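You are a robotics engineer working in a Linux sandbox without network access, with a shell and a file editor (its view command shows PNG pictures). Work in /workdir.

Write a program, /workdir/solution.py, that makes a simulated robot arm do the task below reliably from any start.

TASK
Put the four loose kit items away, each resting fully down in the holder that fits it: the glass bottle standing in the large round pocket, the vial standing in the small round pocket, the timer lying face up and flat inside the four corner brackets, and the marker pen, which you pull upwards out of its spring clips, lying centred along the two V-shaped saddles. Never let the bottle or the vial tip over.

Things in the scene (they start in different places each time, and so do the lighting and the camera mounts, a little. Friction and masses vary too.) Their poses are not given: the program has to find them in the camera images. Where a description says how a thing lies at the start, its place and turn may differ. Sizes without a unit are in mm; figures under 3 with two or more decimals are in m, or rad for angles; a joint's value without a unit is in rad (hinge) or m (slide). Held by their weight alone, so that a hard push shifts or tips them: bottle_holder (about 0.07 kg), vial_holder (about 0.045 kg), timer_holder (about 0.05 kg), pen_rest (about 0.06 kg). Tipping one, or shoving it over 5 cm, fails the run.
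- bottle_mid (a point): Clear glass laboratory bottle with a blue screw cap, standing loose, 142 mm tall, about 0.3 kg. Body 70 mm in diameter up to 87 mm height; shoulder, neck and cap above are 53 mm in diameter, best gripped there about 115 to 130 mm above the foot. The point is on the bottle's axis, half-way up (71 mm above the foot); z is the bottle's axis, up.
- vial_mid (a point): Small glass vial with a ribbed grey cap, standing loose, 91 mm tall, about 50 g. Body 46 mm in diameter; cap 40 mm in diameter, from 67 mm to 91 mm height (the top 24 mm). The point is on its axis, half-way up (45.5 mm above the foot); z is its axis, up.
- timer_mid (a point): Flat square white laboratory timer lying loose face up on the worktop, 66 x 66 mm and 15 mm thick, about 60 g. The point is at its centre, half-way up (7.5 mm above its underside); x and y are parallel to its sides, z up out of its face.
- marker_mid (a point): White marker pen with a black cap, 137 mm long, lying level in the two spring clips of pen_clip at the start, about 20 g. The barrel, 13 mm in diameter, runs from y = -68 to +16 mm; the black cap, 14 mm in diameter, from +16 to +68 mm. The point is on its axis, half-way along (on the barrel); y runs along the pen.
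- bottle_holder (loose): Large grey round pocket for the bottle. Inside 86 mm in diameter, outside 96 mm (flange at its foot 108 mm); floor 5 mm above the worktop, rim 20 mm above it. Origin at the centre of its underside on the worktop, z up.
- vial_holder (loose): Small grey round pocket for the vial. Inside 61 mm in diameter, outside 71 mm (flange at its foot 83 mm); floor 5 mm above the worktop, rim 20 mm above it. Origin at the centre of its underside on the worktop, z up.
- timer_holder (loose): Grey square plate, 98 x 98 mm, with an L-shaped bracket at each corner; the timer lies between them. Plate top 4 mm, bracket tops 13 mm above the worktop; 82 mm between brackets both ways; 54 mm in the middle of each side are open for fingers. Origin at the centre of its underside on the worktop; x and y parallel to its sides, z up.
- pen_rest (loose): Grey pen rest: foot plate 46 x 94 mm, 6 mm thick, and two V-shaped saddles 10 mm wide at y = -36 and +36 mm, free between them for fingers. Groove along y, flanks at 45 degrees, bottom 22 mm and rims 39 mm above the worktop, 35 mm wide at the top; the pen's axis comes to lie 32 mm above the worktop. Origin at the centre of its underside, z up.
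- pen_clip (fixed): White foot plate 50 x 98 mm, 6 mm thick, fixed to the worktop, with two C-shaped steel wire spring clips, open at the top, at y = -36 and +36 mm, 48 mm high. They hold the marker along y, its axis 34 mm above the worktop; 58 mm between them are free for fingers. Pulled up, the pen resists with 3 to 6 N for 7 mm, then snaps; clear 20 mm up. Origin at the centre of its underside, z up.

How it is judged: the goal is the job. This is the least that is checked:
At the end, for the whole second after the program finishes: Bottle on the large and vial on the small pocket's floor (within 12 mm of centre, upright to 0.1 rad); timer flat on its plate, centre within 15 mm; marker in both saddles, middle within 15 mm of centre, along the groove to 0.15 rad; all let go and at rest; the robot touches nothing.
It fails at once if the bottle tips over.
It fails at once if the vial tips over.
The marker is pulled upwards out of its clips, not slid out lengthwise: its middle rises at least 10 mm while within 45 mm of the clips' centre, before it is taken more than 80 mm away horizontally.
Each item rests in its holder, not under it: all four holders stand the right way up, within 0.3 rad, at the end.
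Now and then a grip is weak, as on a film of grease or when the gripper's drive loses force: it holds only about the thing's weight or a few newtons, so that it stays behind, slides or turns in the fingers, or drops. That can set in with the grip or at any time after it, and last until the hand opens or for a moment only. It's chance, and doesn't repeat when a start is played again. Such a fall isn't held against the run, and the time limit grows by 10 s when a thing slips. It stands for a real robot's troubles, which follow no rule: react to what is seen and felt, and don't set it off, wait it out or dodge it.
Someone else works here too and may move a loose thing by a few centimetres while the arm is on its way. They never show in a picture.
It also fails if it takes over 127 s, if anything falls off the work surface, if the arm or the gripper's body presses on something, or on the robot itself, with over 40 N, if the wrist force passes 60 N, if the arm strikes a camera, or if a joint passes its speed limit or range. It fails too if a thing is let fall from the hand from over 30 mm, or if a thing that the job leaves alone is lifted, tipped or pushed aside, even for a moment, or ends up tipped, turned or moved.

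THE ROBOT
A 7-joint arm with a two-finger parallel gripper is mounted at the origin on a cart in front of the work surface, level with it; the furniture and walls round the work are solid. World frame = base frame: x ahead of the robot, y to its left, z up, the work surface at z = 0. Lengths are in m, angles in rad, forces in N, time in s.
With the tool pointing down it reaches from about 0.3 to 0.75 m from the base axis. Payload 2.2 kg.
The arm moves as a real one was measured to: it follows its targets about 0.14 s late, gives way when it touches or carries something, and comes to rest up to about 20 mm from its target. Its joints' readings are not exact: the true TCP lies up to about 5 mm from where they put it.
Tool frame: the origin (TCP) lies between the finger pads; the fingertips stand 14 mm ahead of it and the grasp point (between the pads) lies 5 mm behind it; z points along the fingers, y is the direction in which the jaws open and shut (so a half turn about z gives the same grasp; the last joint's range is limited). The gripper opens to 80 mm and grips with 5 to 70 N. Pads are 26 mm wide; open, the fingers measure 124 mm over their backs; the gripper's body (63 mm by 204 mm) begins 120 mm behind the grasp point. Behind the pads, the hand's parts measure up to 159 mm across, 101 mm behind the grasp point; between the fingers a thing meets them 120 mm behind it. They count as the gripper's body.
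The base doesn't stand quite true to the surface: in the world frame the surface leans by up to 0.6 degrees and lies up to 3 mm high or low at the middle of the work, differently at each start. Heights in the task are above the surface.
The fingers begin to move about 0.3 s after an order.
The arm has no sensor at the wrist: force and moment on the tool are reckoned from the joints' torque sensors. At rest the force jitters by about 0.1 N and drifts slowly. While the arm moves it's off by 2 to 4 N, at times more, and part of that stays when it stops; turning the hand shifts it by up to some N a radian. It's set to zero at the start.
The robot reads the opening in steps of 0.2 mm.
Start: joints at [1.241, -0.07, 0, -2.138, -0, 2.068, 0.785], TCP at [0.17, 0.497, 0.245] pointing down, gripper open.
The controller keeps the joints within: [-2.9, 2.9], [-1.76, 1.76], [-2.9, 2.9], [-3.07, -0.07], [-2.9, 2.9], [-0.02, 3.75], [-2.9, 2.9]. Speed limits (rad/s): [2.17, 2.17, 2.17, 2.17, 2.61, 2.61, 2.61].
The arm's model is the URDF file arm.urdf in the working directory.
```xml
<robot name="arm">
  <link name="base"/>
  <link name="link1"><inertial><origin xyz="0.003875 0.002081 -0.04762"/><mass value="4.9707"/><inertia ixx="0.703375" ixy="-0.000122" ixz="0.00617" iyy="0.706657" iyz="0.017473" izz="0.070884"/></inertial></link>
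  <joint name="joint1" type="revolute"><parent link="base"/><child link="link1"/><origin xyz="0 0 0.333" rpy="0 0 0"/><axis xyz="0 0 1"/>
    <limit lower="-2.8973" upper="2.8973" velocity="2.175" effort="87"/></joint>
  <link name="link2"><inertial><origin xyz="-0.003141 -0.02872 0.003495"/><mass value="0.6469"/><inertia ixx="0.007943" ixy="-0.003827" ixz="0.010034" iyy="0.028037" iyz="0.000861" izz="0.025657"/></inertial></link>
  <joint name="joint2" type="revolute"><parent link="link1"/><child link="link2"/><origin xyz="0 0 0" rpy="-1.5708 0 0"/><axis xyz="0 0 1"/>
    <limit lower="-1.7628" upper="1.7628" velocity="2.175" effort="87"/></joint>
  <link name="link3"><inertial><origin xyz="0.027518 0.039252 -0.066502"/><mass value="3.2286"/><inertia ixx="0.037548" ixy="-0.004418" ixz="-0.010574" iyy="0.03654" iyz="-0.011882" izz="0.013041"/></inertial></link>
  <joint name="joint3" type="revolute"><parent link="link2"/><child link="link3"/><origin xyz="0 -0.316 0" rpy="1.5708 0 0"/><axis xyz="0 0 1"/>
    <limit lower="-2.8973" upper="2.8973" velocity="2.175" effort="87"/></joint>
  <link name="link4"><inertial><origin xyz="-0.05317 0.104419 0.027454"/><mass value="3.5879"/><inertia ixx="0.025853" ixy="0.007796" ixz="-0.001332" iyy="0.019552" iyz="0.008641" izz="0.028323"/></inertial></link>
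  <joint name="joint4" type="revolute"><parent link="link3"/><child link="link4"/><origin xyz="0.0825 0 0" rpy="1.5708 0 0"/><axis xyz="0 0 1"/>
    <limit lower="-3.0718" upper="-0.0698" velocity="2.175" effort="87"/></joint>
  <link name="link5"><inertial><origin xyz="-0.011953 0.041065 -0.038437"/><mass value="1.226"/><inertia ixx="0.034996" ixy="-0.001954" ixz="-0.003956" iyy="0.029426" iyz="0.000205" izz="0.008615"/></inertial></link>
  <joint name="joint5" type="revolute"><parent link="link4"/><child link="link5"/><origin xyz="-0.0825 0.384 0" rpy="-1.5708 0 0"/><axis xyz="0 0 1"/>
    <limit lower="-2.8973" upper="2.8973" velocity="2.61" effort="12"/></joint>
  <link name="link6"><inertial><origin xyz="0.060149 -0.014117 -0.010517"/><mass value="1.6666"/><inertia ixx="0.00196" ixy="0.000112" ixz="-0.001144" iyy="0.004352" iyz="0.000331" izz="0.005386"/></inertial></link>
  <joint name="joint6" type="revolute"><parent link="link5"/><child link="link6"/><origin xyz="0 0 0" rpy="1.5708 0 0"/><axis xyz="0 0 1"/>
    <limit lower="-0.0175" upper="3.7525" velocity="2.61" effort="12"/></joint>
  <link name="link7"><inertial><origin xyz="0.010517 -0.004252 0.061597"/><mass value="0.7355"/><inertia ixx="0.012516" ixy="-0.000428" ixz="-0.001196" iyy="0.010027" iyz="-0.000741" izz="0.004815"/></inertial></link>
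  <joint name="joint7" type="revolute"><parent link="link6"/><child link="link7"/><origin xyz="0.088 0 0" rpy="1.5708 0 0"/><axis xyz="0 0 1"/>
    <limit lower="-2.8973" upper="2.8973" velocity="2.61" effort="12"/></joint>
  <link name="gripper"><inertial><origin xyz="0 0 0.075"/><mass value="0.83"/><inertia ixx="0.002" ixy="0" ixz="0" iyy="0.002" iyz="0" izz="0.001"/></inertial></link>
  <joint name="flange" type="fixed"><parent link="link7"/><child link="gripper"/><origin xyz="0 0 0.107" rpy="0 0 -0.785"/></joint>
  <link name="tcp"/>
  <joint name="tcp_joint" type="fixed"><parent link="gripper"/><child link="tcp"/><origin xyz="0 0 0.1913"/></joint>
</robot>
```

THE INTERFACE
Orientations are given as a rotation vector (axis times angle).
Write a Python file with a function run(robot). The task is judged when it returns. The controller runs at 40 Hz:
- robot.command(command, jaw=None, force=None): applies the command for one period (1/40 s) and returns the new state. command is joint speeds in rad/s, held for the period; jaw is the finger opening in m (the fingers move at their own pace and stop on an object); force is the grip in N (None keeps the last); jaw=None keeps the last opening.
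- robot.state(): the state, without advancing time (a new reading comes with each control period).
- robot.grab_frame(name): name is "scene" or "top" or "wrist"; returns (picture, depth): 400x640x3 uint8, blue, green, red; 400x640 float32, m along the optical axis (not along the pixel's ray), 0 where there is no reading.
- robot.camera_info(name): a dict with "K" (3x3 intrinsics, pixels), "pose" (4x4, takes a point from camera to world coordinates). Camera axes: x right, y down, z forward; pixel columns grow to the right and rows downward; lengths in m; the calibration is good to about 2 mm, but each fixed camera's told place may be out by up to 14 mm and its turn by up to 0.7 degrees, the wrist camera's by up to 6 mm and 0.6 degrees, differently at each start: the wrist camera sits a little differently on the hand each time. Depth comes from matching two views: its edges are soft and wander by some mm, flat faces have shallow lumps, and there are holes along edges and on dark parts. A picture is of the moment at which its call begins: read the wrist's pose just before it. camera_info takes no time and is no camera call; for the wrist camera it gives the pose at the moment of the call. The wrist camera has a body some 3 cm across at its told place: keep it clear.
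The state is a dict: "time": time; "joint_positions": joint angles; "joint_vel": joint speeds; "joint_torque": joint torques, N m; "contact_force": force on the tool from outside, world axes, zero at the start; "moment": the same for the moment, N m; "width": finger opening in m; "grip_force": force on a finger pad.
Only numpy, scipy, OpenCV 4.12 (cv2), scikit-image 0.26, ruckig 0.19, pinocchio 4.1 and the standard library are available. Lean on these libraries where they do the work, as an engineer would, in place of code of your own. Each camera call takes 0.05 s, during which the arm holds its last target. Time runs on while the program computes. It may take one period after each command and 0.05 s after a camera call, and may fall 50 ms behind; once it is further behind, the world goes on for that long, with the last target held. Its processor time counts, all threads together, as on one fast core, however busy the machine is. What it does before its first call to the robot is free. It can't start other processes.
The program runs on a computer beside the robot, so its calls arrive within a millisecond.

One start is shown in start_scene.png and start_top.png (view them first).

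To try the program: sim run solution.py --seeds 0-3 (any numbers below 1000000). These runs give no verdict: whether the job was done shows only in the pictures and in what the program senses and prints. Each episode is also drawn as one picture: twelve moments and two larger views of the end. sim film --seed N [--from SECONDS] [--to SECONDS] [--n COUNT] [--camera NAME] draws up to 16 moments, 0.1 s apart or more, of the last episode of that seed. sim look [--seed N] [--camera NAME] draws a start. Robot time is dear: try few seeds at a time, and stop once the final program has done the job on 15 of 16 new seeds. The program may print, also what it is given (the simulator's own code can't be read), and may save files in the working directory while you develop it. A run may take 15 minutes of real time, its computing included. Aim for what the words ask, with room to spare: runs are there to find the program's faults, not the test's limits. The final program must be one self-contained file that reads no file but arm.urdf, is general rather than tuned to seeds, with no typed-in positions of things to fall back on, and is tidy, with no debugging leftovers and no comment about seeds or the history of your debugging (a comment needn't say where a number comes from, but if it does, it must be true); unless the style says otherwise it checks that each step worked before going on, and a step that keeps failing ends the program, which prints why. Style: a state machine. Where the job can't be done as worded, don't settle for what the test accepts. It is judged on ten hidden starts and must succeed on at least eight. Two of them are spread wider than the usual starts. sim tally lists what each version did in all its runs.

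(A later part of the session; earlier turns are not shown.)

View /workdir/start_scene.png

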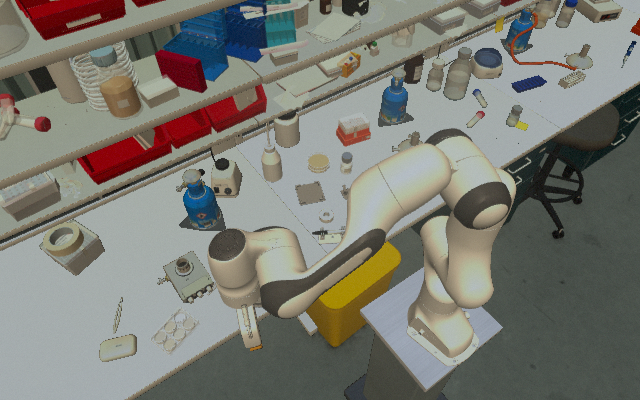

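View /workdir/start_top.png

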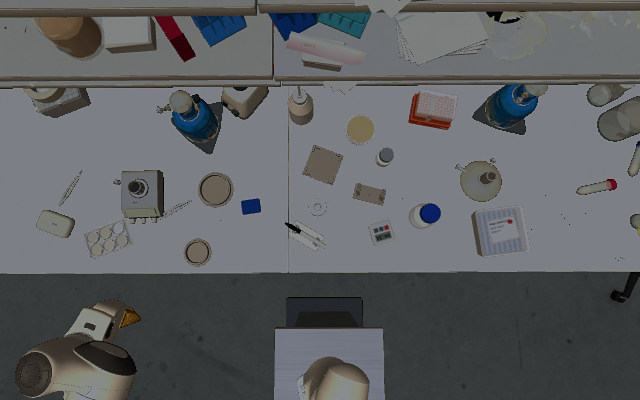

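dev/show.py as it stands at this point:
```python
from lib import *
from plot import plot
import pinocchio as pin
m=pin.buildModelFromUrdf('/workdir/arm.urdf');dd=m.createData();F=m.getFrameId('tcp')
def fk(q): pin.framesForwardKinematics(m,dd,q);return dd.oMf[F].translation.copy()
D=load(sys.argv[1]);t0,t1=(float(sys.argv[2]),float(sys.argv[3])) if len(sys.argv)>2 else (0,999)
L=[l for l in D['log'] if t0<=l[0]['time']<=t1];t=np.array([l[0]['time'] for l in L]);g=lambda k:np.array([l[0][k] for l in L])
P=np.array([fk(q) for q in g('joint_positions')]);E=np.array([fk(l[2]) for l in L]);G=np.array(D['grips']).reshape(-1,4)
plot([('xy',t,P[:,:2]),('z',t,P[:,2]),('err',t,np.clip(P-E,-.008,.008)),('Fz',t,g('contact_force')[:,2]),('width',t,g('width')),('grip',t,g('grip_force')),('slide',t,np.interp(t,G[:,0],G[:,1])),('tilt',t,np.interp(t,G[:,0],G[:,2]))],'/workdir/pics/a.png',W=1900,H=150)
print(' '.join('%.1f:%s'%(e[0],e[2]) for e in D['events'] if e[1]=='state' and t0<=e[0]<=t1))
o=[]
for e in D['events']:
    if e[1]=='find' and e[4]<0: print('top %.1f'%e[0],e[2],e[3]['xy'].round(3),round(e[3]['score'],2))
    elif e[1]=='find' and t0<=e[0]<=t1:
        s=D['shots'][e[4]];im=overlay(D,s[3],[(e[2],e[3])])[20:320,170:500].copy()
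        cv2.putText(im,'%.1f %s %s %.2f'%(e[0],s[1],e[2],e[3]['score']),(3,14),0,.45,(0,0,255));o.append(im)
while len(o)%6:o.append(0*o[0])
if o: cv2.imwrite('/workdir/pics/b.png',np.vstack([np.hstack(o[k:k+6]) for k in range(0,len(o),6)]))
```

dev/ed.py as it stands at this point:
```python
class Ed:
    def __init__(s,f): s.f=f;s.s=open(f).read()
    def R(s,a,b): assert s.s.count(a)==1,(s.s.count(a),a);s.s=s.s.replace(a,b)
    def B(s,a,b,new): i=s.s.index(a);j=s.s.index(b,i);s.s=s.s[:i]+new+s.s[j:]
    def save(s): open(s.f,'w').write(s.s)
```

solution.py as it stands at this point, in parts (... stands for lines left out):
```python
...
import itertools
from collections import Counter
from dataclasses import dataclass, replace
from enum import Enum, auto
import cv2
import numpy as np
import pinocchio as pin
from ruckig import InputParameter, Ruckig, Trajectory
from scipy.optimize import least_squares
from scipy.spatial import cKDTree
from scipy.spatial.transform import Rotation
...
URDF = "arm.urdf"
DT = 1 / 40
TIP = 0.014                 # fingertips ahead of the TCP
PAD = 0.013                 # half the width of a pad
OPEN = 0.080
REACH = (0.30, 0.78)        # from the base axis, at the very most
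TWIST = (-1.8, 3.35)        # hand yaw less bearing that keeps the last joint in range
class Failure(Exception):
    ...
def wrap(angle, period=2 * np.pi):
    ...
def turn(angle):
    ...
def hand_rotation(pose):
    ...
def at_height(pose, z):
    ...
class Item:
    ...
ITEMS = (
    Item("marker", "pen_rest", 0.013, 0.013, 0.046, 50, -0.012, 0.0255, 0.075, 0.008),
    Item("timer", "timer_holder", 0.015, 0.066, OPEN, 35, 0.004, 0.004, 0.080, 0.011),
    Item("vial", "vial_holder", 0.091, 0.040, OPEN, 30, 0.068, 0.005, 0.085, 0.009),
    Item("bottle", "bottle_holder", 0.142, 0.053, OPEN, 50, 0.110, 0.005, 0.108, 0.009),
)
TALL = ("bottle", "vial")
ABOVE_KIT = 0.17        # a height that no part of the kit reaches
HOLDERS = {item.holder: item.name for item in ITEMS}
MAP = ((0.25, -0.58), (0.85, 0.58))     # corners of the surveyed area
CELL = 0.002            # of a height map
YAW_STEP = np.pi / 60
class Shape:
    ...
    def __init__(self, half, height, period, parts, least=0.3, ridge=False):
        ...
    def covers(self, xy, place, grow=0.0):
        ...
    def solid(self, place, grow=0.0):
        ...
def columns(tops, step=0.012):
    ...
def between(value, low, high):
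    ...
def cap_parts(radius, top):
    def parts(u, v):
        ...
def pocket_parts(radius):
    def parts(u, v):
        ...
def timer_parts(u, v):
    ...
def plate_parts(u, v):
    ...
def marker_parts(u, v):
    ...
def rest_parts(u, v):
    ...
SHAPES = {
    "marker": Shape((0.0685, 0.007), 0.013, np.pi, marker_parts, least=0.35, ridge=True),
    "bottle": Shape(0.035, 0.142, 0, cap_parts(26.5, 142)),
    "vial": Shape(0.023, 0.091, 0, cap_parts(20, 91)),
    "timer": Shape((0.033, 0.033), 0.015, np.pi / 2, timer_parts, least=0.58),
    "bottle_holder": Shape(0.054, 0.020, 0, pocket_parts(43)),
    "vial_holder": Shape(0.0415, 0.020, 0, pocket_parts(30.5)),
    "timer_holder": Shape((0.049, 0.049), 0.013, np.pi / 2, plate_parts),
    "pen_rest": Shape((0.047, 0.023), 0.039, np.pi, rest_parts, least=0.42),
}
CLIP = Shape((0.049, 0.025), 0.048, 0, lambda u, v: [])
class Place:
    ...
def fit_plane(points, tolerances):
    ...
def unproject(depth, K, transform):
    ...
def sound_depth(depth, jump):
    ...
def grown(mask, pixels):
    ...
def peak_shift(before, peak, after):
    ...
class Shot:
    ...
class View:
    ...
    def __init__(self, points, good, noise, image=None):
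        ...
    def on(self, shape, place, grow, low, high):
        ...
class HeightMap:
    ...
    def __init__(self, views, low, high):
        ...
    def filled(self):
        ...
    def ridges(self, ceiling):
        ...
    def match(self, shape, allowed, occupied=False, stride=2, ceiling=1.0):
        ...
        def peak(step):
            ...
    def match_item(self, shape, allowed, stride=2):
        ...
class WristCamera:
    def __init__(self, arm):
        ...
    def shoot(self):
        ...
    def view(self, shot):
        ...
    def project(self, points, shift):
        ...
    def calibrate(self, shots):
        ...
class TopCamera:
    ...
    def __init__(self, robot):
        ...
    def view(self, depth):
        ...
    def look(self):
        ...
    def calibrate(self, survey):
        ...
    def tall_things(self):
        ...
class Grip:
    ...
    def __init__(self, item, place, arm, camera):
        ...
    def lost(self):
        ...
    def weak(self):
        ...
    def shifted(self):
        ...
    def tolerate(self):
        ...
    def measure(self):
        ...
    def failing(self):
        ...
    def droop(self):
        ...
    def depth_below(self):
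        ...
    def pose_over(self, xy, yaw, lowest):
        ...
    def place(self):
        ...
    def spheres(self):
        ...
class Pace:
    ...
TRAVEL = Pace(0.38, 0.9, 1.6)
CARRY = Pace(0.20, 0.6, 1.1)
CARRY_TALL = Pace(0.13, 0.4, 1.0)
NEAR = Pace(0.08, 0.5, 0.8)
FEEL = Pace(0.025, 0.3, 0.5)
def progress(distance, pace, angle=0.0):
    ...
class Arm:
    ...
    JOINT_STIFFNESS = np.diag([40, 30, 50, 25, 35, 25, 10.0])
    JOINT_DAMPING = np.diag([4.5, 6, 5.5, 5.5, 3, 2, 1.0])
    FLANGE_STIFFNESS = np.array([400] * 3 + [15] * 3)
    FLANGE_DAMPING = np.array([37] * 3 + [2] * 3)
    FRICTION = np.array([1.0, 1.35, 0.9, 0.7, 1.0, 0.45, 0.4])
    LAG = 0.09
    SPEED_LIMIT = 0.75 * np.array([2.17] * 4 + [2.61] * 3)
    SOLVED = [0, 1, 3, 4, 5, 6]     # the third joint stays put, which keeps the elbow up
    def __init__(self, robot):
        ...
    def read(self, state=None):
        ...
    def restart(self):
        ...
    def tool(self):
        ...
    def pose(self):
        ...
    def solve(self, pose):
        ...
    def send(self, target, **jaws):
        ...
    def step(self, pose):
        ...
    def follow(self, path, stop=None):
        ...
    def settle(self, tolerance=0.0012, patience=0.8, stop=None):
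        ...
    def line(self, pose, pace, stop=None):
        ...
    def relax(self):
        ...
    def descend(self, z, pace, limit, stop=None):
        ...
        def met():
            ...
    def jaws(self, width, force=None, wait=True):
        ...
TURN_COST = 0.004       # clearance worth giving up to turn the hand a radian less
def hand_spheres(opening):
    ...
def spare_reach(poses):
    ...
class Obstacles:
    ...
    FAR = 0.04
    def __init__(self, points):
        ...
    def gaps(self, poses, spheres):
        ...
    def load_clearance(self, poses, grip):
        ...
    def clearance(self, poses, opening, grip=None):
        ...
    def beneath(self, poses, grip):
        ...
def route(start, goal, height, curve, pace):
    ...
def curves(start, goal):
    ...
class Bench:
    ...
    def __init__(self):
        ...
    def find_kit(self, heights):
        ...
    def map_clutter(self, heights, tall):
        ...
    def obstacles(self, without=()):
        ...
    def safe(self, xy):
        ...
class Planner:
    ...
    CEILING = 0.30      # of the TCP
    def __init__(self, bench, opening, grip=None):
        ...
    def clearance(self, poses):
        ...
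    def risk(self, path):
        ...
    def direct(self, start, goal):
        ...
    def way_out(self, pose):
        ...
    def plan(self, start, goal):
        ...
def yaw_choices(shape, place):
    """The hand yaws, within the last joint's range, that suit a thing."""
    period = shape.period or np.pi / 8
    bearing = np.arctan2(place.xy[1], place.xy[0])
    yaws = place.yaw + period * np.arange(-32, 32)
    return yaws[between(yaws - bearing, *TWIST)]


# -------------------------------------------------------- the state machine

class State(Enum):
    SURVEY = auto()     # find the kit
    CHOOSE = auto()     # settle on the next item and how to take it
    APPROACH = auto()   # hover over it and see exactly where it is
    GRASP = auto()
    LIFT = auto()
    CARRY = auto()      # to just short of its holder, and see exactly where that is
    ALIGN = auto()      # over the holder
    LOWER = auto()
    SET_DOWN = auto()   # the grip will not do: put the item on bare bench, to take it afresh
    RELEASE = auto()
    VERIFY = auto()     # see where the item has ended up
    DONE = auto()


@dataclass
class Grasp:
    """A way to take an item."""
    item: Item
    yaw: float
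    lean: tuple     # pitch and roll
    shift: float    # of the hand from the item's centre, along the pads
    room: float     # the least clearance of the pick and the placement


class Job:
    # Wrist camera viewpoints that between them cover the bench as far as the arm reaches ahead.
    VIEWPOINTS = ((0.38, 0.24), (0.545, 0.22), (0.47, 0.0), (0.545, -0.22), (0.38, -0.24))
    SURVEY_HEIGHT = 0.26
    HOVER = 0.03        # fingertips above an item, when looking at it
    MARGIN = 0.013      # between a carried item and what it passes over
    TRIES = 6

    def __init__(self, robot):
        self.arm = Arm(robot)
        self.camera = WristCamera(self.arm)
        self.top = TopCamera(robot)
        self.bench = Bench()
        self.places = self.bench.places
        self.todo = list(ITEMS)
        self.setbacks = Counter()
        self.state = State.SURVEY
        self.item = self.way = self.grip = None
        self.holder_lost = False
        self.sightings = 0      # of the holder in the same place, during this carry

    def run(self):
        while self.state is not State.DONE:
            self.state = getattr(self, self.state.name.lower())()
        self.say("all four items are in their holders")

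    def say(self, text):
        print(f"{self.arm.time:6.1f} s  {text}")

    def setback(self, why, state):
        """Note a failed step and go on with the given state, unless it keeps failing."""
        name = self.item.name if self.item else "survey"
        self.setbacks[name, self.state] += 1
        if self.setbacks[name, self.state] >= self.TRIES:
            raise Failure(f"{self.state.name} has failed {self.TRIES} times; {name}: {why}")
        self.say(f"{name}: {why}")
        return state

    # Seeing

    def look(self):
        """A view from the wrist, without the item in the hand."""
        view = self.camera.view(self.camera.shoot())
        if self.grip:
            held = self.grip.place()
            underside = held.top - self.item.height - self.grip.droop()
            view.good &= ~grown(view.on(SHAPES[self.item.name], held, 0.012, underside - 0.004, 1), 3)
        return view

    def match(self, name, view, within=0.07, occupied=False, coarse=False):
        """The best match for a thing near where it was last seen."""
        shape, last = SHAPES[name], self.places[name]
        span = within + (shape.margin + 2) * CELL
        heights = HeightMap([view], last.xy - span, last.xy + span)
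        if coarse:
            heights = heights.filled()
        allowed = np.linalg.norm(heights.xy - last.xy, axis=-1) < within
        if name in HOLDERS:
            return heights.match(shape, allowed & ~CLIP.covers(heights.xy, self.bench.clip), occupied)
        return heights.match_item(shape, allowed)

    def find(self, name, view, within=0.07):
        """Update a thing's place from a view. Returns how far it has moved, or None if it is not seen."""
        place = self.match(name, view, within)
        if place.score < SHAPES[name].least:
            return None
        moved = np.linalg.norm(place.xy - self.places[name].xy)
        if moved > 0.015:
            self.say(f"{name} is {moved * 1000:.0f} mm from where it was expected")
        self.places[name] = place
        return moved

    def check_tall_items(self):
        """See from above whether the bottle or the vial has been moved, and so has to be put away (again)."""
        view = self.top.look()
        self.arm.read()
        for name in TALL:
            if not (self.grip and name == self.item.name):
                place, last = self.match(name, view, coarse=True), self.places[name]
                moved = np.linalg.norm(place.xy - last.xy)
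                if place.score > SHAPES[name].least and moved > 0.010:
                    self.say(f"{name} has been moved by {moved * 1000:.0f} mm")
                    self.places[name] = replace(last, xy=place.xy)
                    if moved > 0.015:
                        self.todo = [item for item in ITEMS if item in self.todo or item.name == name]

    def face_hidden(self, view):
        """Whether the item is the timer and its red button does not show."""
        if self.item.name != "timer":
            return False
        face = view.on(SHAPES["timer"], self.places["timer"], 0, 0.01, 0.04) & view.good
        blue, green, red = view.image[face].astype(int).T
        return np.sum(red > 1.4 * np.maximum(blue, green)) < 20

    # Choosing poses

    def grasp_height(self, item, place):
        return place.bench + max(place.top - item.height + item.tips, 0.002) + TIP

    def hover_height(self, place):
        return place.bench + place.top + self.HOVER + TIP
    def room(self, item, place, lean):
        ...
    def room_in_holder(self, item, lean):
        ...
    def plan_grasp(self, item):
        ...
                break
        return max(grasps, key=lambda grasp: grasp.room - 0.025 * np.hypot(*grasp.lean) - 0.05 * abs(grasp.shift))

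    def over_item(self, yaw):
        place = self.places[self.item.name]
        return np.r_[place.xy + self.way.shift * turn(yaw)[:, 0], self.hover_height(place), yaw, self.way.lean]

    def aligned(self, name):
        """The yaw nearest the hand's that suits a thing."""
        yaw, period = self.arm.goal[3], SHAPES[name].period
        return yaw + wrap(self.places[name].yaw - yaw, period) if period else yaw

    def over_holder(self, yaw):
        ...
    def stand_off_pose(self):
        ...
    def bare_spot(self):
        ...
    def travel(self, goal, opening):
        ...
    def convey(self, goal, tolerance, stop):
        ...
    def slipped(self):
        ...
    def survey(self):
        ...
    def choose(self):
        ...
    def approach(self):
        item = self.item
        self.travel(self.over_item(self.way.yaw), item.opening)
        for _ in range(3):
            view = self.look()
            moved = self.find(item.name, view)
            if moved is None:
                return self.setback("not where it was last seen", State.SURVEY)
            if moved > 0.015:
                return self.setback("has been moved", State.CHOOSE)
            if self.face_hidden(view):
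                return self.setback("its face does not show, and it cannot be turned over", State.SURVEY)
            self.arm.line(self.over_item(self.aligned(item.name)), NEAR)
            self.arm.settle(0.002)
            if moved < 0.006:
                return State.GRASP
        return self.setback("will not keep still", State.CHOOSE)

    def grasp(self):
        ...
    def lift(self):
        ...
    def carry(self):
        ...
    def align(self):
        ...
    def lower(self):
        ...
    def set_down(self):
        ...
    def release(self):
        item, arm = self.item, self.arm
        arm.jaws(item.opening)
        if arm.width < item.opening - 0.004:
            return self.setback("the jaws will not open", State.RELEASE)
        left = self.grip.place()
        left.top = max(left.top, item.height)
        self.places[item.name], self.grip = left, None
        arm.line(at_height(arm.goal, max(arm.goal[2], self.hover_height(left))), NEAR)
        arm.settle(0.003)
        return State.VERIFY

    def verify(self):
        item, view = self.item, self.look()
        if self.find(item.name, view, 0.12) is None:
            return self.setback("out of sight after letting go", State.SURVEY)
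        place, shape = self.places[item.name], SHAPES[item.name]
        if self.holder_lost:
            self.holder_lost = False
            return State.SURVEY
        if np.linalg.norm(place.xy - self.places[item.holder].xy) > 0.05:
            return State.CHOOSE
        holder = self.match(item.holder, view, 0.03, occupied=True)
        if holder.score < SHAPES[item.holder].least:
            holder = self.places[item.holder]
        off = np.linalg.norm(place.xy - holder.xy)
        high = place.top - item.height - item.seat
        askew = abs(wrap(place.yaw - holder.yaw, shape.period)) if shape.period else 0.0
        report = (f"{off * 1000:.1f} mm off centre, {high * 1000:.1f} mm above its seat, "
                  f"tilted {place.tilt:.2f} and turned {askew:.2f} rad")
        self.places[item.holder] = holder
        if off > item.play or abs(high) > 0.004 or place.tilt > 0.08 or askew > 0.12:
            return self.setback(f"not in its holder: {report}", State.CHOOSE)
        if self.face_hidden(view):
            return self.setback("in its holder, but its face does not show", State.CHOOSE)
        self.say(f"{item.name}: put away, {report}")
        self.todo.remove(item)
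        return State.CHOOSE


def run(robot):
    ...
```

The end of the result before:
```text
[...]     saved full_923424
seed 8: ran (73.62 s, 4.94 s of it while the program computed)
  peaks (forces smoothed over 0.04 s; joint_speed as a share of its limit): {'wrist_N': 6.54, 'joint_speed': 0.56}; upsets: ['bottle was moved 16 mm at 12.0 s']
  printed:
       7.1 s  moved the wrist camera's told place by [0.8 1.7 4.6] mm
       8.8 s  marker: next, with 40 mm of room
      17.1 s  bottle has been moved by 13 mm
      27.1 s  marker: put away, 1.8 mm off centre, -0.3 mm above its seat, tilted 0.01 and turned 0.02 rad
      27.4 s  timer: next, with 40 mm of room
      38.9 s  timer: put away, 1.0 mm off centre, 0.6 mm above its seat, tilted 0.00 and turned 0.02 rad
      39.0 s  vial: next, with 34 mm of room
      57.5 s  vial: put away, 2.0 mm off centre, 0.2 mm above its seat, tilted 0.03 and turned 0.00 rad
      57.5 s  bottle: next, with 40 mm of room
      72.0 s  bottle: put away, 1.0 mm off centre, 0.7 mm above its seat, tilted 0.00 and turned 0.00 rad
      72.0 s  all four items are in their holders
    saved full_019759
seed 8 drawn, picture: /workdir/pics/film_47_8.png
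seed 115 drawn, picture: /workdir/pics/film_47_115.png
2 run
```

```bash
cd /workdir; python dev/show.py 923424 8 27 | grep -v top; python - <<'E'
import cv2,numpy as np
a,b=cv2.imread('pics/a.png'),cv2.imread('pics/b.png');cv2.imwrite('pics/c.png',np.vstack([b[:300,:1900],a[150:900]]))
E
```

View /workdir/pics/c.png

```text
8.8:approach 12.5:grasp 14.9:lift 16.0:carry 20.2:align 22.9:lower 24.8:release 26.5:verify 26.6:choose 26.9:approach
```

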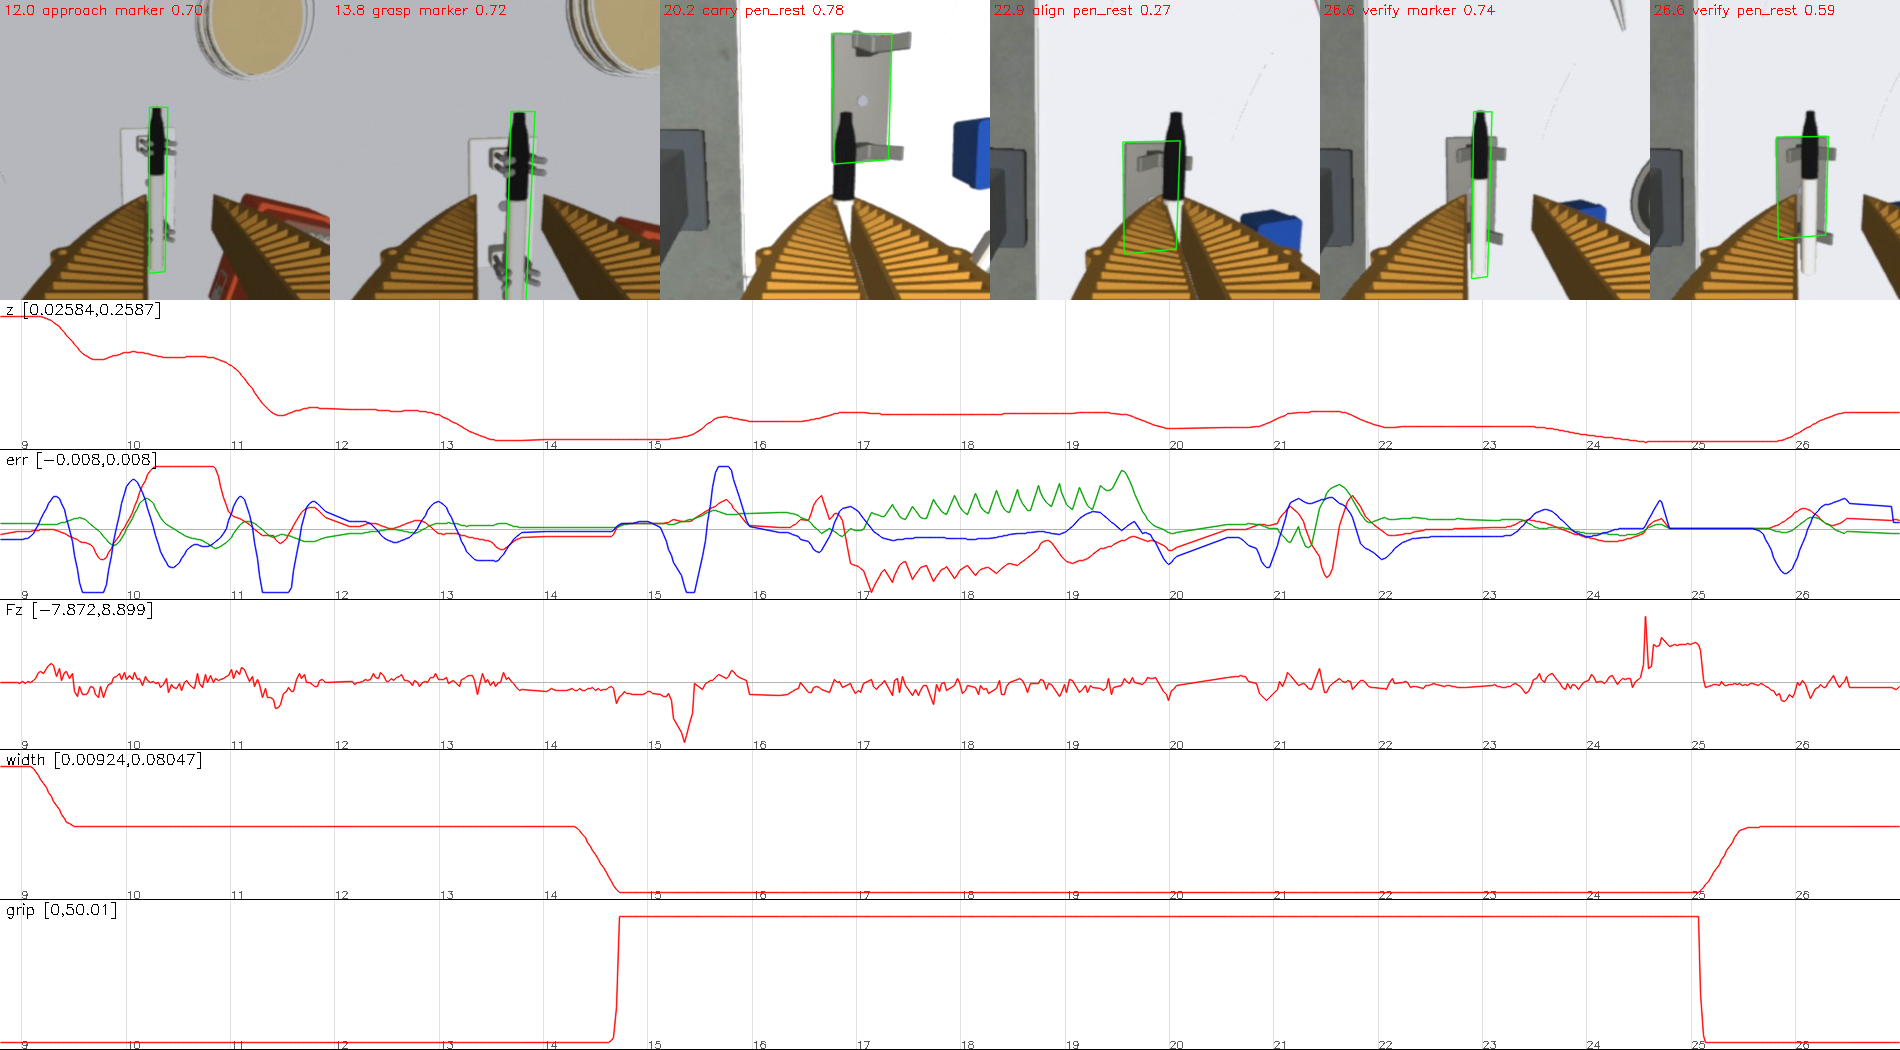

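```bash
cd /workdir; md5sum solution.py; for r in 200-203 204-207; do sim run solution.py --seeds $r | tee -a dev/final.log | grep -v "next, with [2-4]\|drawn\|told\|printed"; done
```

```text
608b555ac6d2de8aa11f4cf85c24cb68  solution.py
seed 200: ran (76.55 s, 4.92 s of it while the program computed)
  peaks (forces smoothed over 0.04 s; joint_speed as a share of its limit): {'wrist_N': 8.72, 'joint_speed': 0.61}
      26.2 s  marker: put away, 0.5 mm off centre, -0.2 mm above its seat, tilted 0.00 and turned 0.01 rad
      31.3 s  timer: slid 0 mm and turned -0.00 rad in a grip of 3 N
      44.2 s  timer: put away, 1.1 mm off centre, 0.6 mm above its seat, tilted 0.00 and turned 0.01 rad
      59.9 s  vial: put away, 1.2 mm off centre, 0.3 mm above its seat, tilted 0.03 and turned 0.00 rad
      75.2 s  bottle: put away, 1.4 mm off centre, 0.7 mm above its seat, tilted 0.00 and turned 0.00 rad
      75.2 s  all four items are in their holders
seed 201: ran (67.41 s, 4.16 s of it while the program computed)
  peaks (forces smoothed over 0.04 s; joint_speed as a share of its limit): {'wrist_N': 7.24, 'joint_speed': 0.62}
      24.0 s  marker: put away, 0.9 mm off centre, -0.3 mm above its seat, tilted 0.00 and turned 0.01 rad
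      38.2 s  timer: put away, 0.3 mm off centre, 0.6 mm above its seat, tilted 0.00 and turned 0.01 rad
      51.6 s  vial: put away, 0.7 mm off centre, 0.5 mm above its seat, tilted 0.03 and turned 0.00 rad
      66.1 s  bottle: put away, 1.6 mm off centre, 1.0 mm above its seat, tilted 0.00 and turned 0.00 rad
      66.1 s  all four items are in their holders
seed 202: ran (71.31 s, 4.51 s of it while the program computed)
  peaks (forces smoothed over 0.04 s; joint_speed as a share of its limit): {'wrist_N': 6.48, 'joint_speed': 0.53}
      19.2 s  marker: slid 0 mm and turned -0.00 rad in a grip of 8 N
      26.0 s  marker: put away, 0.7 mm off centre, -0.0 mm above its seat, tilted 0.01 and turned 0.01 rad
      39.2 s  timer: put away, 0.3 mm off centre, 0.7 mm above its seat, tilted 0.00 and turned 0.00 rad
      54.8 s  vial: put away, 2.4 mm off centre, 0.9 mm above its seat, tilted 0.03 and turned 0.00 rad
      70.0 s  bottle: put away, 1.9 mm off centre, 1.7 mm above its seat, tilted 0.00 and turned 0.00 rad
      70.0 s  all four items are in their holders
seed 203: ran (66.92 s, 4.54 s of it while the program computed)
  peaks (forces smoothed over 0.04 s; joint_speed as a share of its limit): {'wrist_N': 7.0, 'joint_speed': 0.61}; upsets: ['bottle was moved 23 mm at 30.0 s']
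      24.0 s  marker: put away, 1.4 mm off centre, 0.1 mm above its seat, tilted 0.01 and turned 0.01 rad
      36.0 s  timer: put away, 0.4 mm off centre, 0.8 mm above its seat, tilted 0.00 and turned 0.00 rad
      36.1 s  bottle has been moved by 24 mm
      49.5 s  vial: put away, 1.1 mm off centre, 1.2 mm above its seat, tilted 0.02 and turned 0.00 rad
      65.6 s  bottle: put away, 0.3 mm off centre, 2.2 mm above its seat, tilted 0.00 and turned 0.00 rad
      65.6 s  all four items are in their holders
4 run
seed 204: ran (68.34 s, 4.62 s of it while the program computed)
  peaks (forces smoothed over 0.04 s; joint_speed as a share of its limit): {'wrist_N': 6.71, 'joint_speed': 0.68}
      24.6 s  marker: put away, 1.3 mm off centre, -0.4 mm above its seat, tilted 0.00 and turned 0.00 rad
      37.0 s  timer: put away, 0.4 mm off centre, 0.6 mm above its seat, tilted 0.00 and turned 0.00 rad
      53.8 s  vial: put away, 0.6 mm off centre, 0.3 mm above its seat, tilted 0.03 and turned 0.00 rad
      67.0 s  bottle: put away, 0.5 mm off centre, 0.7 mm above its seat, tilted 0.00 and turned 0.00 rad
      67.0 s  all four items are in their holders
seed 205: ran (72.91 s, 4.61 s of it while the program computed)
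  peaks (forces smoothed over 0.04 s; joint_speed as a share of its limit): {'wrist_N': 8.48, 'joint_speed': 0.61}; upsets: ['bottle was moved 21 mm at 10.3 s']
       8.8 s  marker: next, with 18 mm of room
      14.9 s  bottle has been moved by 22 mm
      24.4 s  marker: put away, 1.4 mm off centre, -0.1 mm above its seat, tilted 0.01 and turned 0.00 rad
      38.0 s  timer: put away, 0.9 mm off centre, 0.7 mm above its seat, tilted 0.00 and turned 0.00 rad
      56.5 s  vial: put away, 0.2 mm off centre, 0.7 mm above its seat, tilted 0.03 and turned 0.00 rad
      71.6 s  bottle: put away, 0.9 mm off centre, 1.4 mm above its seat, tilted 0.01 and turned 0.00 rad
      71.6 s  all four items are in their holders
seed 206: ran (75.04 s, 4.99 s of it while the program computed)
  peaks (forces smoothed over 0.04 s; joint_speed as a share of its limit): {'wrist_N': 6.44, 'joint_speed': 0.66}; upsets: ['bottle was moved 22 mm at 18.5 s']
      25.0 s  marker: put away, 0.5 mm off centre, -0.0 mm above its seat, tilted 0.00 and turned 0.00 rad
      25.4 s  bottle has been moved by 18 mm
      37.5 s  timer: put away, 0.8 mm off centre, 0.7 mm above its seat, tilted 0.01 and turned 0.01 rad
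      56.9 s  vial: put away, 0.8 mm off centre, 1.0 mm above its seat, tilted 0.03 and turned 0.00 rad
      73.7 s  bottle: put away, 1.6 mm off centre, 2.0 mm above its seat, tilted 0.01 and turned 0.00 rad
      73.7 s  all four items are in their holders
seed 207: ran (96.02 s, 7.74 s of it while the program computed)
  peaks (forces smoothed over 0.04 s; joint_speed as a share of its limit): {'wrist_N': 7.14, 'joint_speed': 0.48}; upsets: ['bottle was moved 16 mm at 2.3 s']
      16.7 s  marker: slid 0 mm and turned -0.00 rad in a grip of 9 N
      27.0 s  marker: out of sight after letting go
      52.9 s  marker: put away, 1.0 mm off centre, -0.1 mm above its seat, tilted 0.00 and turned 0.00 rad
      65.9 s  timer: put away, 0.9 mm off centre, 0.7 mm above its seat, tilted 0.00 and turned 0.01 rad
      80.8 s  vial: put away, 2.8 mm off centre, 0.5 mm above its seat, tilted 0.03 and turned 0.00 rad
      94.7 s  bottle: put away, 2.3 mm off centre, 1.0 mm above its seat, tilted 0.00 and turned 0.00 rad
      94.7 s  all four items are in their holders
4 run
```

```bash
cd /workdir; sim film --seed 207 --from 22.5 --to 27.5 --n 12 --camera wrist; cp $(ls -t pics/part_* | head -1) pics/a.png;  sim film --seed 207 --from 36 --to 44 --n 4 --camera wrist; python -c "
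import cv2,numpy as np,glob,os
b=cv2.imread(max(glob.glob('pics/part_*'),key=os.path.getmtime));cv2.imwrite('pics/a.png',np.vstack([cv2.imread('pics/a.png'),b]))"
```

View /workdir/pics/a.png

```text
picture: /workdir/pics/part_26_207.png
picture: /workdir/pics/part_27_207.png
```

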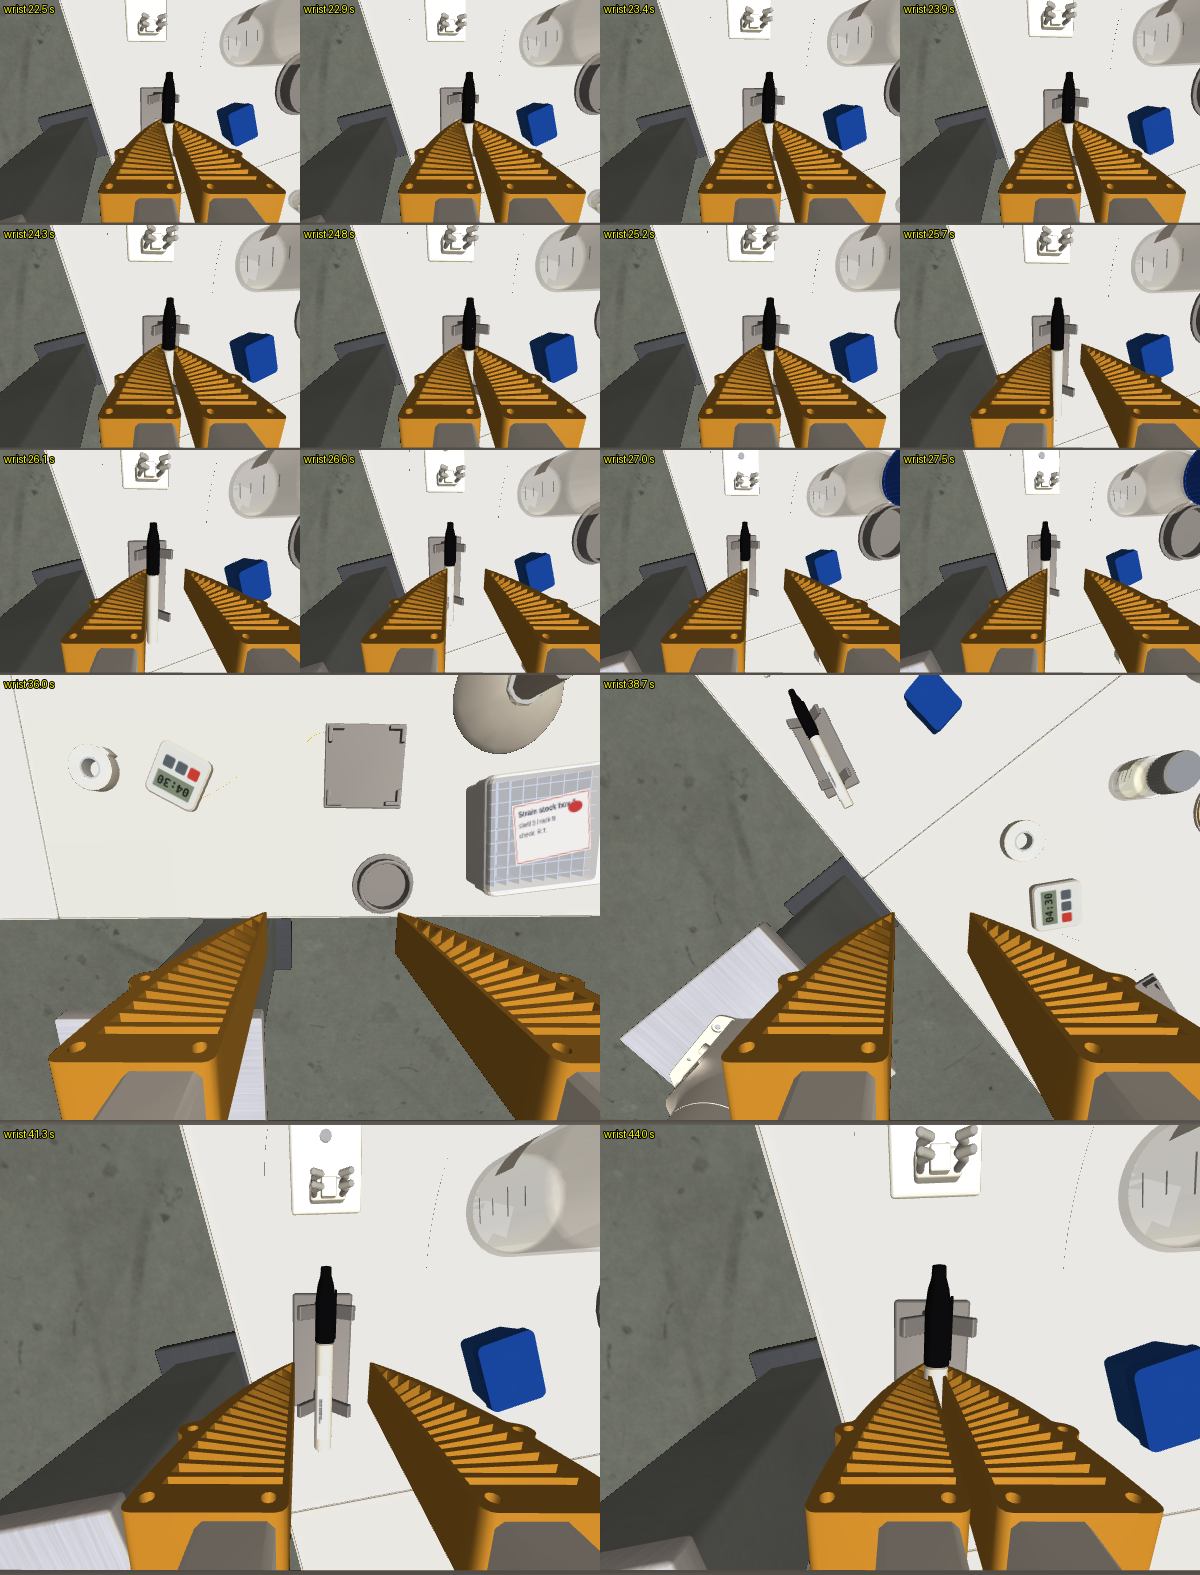

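```bash
cd /workdir; python - <<'E'
import sys;sys.path.insert(0,'dev')
from ed import Ed
e=Ed('solution.py');R,B=e.R,e.B
R('''    def aligned(self, name):''','''    def vantage(self, hover):
        """A hovering pose, moved sideways if the hand is rolled so that no finger hides what lies below."""
        aside = -(self.HOVER + 2 * TIP) * np.sin(hover[5]) * turn(hover[3])[:, 1]
        return hover + np.r_[aside, 0, 0, 0, 0]

    def aligned(self, name):''')
R("self.travel(self.over_item(self.way.yaw), item.opening)","self.travel(self.vantage(self.over_item(self.way.yaw)), item.opening)")
R('''            self.arm.line(self.over_item(self.aligned(item.name)), NEAR)
            self.arm.settle(0.002)
''','''            if self.seating(view)[0]:
                return State.VERIFY
            hover = self.over_item(self.aligned(item.name))
            self.arm.line(hover if moved < 0.006 else self.vantage(hover), NEAR)
            self.arm.settle(0.002)
''')
R("arm.line(at_height(arm.goal, max(arm.goal[2], self.hover_height(left))), NEAR)","arm.line(self.vantage(at_height(arm.goal, max(arm.goal[2], self.hover_height(left)))), NEAR)")
R('''    # Choosing poses
''','''    def seating(self, view):
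        """Whether the item, just found in this view, rests properly in its holder, and a report on that."""
        item, place, period = self.item, self.places[self.item.name], SHAPES[self.item.name].period
        if np.linalg.norm(place.xy - self.places[item.holder].xy) > 0.05:
            return False, "away from its holder"
        holder = self.match(item.holder, view, 0.03, occupied=True)
        if holder.score < SHAPES[item.holder].least:    # mostly hidden by the item
            holder = self.places[item.holder]
        self.places[item.holder] = holder
        off = np.linalg.norm(place.xy - holder.xy)
        high = place.top - item.height - item.seat
        askew = abs(wrap(place.yaw - holder.yaw, period)) if period else 0.0
        if self.face_hidden(view):
            return False, "its face does not show"
        return (off < item.play and abs(high) < 0.004 and place.tilt < 0.08 and askew < 0.12,
                f"{off * 1000:.1f} mm off centre, {high * 1000:.1f} mm above its seat, "
                f"tilted {place.tilt:.2f} and turned {askew:.2f} rad")

    # Choosing poses
''')
B("        place, shape = self.places[item.name], SHAPES[item.name]\n        if self.holder_lost","        self.say(f\"{item.name}: put away",'''        if self.holder_lost:
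            self.holder_lost = False
            return State.SURVEY
        seated, report = self.seating(view)
        if not seated:
            return self.setback(f"to be taken again: {report}", State.CHOOSE)
''')
e.save()
E
sed -n '/    def approach/,$p' solution.py; awk 'length>120{print FNR}' solution.py; sim run dev/rec.py --seeds 207; 
```

```text
    def approach(self):
        item = self.item
        self.travel(self.vantage(self.over_item(self.way.yaw)), item.opening)
        for _ in range(3):
            view = self.look()
            moved = self.find(item.name, view)
            if moved is None:
                return self.setback("not where it was last seen", State.SURVEY)
            if moved > 0.015:
                return self.setback("has been moved", State.CHOOSE)
            if self.face_hidden(view):
                return self.setback("its face does not show, and it cannot be turned over", State.SURVEY)
            if self.seating(view)[0]:
                return State.VERIFY
            hover = self.over_item(self.aligned(item.name))
            self.arm.line(hover if moved < 0.006 else self.vantage(hover), NEAR)
            self.arm.settle(0.002)
            if moved < 0.006:
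                return State.GRASP
        return self.setback("will not keep still", State.CHOOSE)

    def grasp(self):
        item, arm = self.item, self.arm
        place, hover = self.places[item.name], arm.goal
        z = self.grasp_height(item, place)
        arm.descend(z, NEAR, 6)
        if arm.pose()[2] > z + 0.005:
            problem = "the fingers met something on the way down"
        elif np.linalg.norm(self.match(item.name, self.look()).xy - place.xy) > 0.008:
            problem = "not between the fingers"
        else:
            arm.jaws(0.0, item.force)
            grip = Grip(item, place, arm, self.camera)
            if between(arm.width - item.width, -0.008, 0.007) and not grip.weak():
                self.grip, self.sightings = grip, 0
                return State.LIFT
            problem = f"the jaws closed to {arm.width * 1000:.0f} mm with {arm.state['grip_force']:.0f} N"
            arm.jaws(item.opening)
        arm.line(hover, NEAR)
        return self.setback(problem, State.CHOOSE)

    def lift(self):
        """Straight up, which also pulls the marker out of its clips."""
        arm, grip = self.arm, self.grip
        clear = CLIP.height if self.item.name == "marker" else 0.0
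        z = grip.start.bench + max(clear, grip.start.top - self.item.height) + self.MARGIN + grip.depth_below()
        if arm.line(at_height(arm.goal, z), NEAR, grip.failing) and arm.settle(0.003, 0.5, grip.failing):
            return State.CARRY if abs(grip.along) < 0.016 else State.SET_DOWN
        return self.slipped()

    def carry(self):
        self.check_tall_items()
        if not self.convey(self.stand_off_pose(), 0.003, self.grip.failing):
            return self.slipped()
        moved = self.find(self.item.holder, self.look())
        if moved is None:
            self.holder_lost = True
            return self.setback("its holder is not where it was last seen", State.SET_DOWN)
        if moved > 0.015:
            self.sightings = 0
            return self.setback("its holder has been moved", State.CARRY)
        self.sightings += 1
        return State.ALIGN

    def align(self):
        """From overhead only the holder's near edge shows: enough to tell that it is still there."""
        name = self.item.holder
        if not self.convey(self.over_holder(self.aligned(name)), 0.0012, self.grip.failing):
            return self.slipped()
        moved = np.linalg.norm(self.match(name, self.look()).xy - self.places[name].xy)
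        if moved > 0.010 and self.sightings < 2:
            return self.setback("its holder may have been moved", State.CARRY)
        return State.LOWER

    def lower(self):
        item, arm, grip = self.item, self.arm, self.grip
        above = arm.goal
        seat = self.places[item.holder].bench + item.seat
        arm.descend(seat + grip.hang - 0.008, FEEL, 5)
        grip.measure()
        gap = arm.pose()[2] - grip.depth_below() - seat
        if gap > 0.005 and not grip.lost():
            arm.line(above, NEAR)
            self.sightings = 0
            return self.setback(f"caught {gap * 1000:.0f} mm above its seat", State.CARRY)
        return State.RELEASE

    def set_down(self):
        arm, grip = self.arm, self.grip
        if arm.pose()[2] - grip.depth_below() - grip.start.bench < 0.003:
            return State.RELEASE    # it has slid down to the bench already
        grip.tolerate()
        spot, then = self.bare_spot(), State.RELEASE
        if self.sightings:          # its holder will do, if that is nearer
            holder = self.over_holder(self.aligned(self.item.holder))
            if np.linalg.norm(holder[:2] - arm.goal[:2]) < np.linalg.norm(spot[:2] - arm.goal[:2]):
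                spot, then = holder, State.LOWER
        arrived = np.allclose(spot, arm.goal) or self.convey(spot, 0.002, grip.failing)
        if arrived and then is State.LOWER:
            return then
        if not grip.lost():
            arm.descend(grip.start.bench + max(grip.hang - 0.004, TIP - 0.002), NEAR, 5, grip.lost)
        return State.RELEASE

    def release(self):
        item, arm = self.item, self.arm
        arm.jaws(item.opening)
        if arm.width < item.opening - 0.004:
            return self.setback("the jaws will not open", State.RELEASE)
        left = self.grip.place()
        left.top = max(left.top, item.height)
        self.places[item.name], self.grip = left, None
        arm.line(self.vantage(at_height(arm.goal, max(arm.goal[2], self.hover_height(left)))), NEAR)
        arm.settle(0.003)
        return State.VERIFY

    def verify(self):
        item, view = self.item, self.look()
        if self.find(item.name, view, 0.12) is None:
            return self.setback("out of sight after letting go", State.SURVEY)
        if self.holder_lost:
            self.holder_lost = False
            return State.SURVEY
        seated, report = self.seating(view)
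        if not seated:
            return self.setback(f"to be taken again: {report}", State.CHOOSE)
        self.say(f"{item.name}: put away, {report}")
        self.todo.remove(item)
        return State.CHOOSE


def run(robot):
    try:
        Job(robot).run()
    except Failure as failure:
        print(f"Giving up: {failure}.")
seed 207: ran (68.78 s, 4.16 s of it while the program computed)
  peaks (forces smoothed over 0.04 s; joint_speed as a share of its limit): {'wrist_N': 6.58, 'joint_speed': 0.49}; upsets: ['bottle was moved 16 mm at 2.3 s']
  printed:
       7.1 s  moved the wrist camera's told place by [-5.4  3.7  3.2] mm
       8.7 s  marker: next, with 40 mm of room
      25.1 s  marker: put away, 1.5 mm off centre, -0.3 mm above its seat, tilted 0.01 and turned 0.01 rad
      25.4 s  timer: next, with 40 mm of room
      38.7 s  timer: put away, 0.7 mm off centre, 0.6 mm above its seat, tilted 0.00 and turned 0.02 rad
      38.8 s  vial: next, with 40 mm of room
      53.6 s  vial: put away, 3.0 mm off centre, 0.4 mm above its seat, tilted 0.02 and turned 0.00 rad
      53.6 s  bottle: next, with 40 mm of room
      67.2 s  bottle: put away, 2.6 mm off centre, 1.0 mm above its seat, tilted 0.00 and turned 0.00 rad
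      67.2 s  all four items are in their holders
    saved full_537410
seed 207 drawn, picture: /workdir/pics/film_56_207.png
1 run
```

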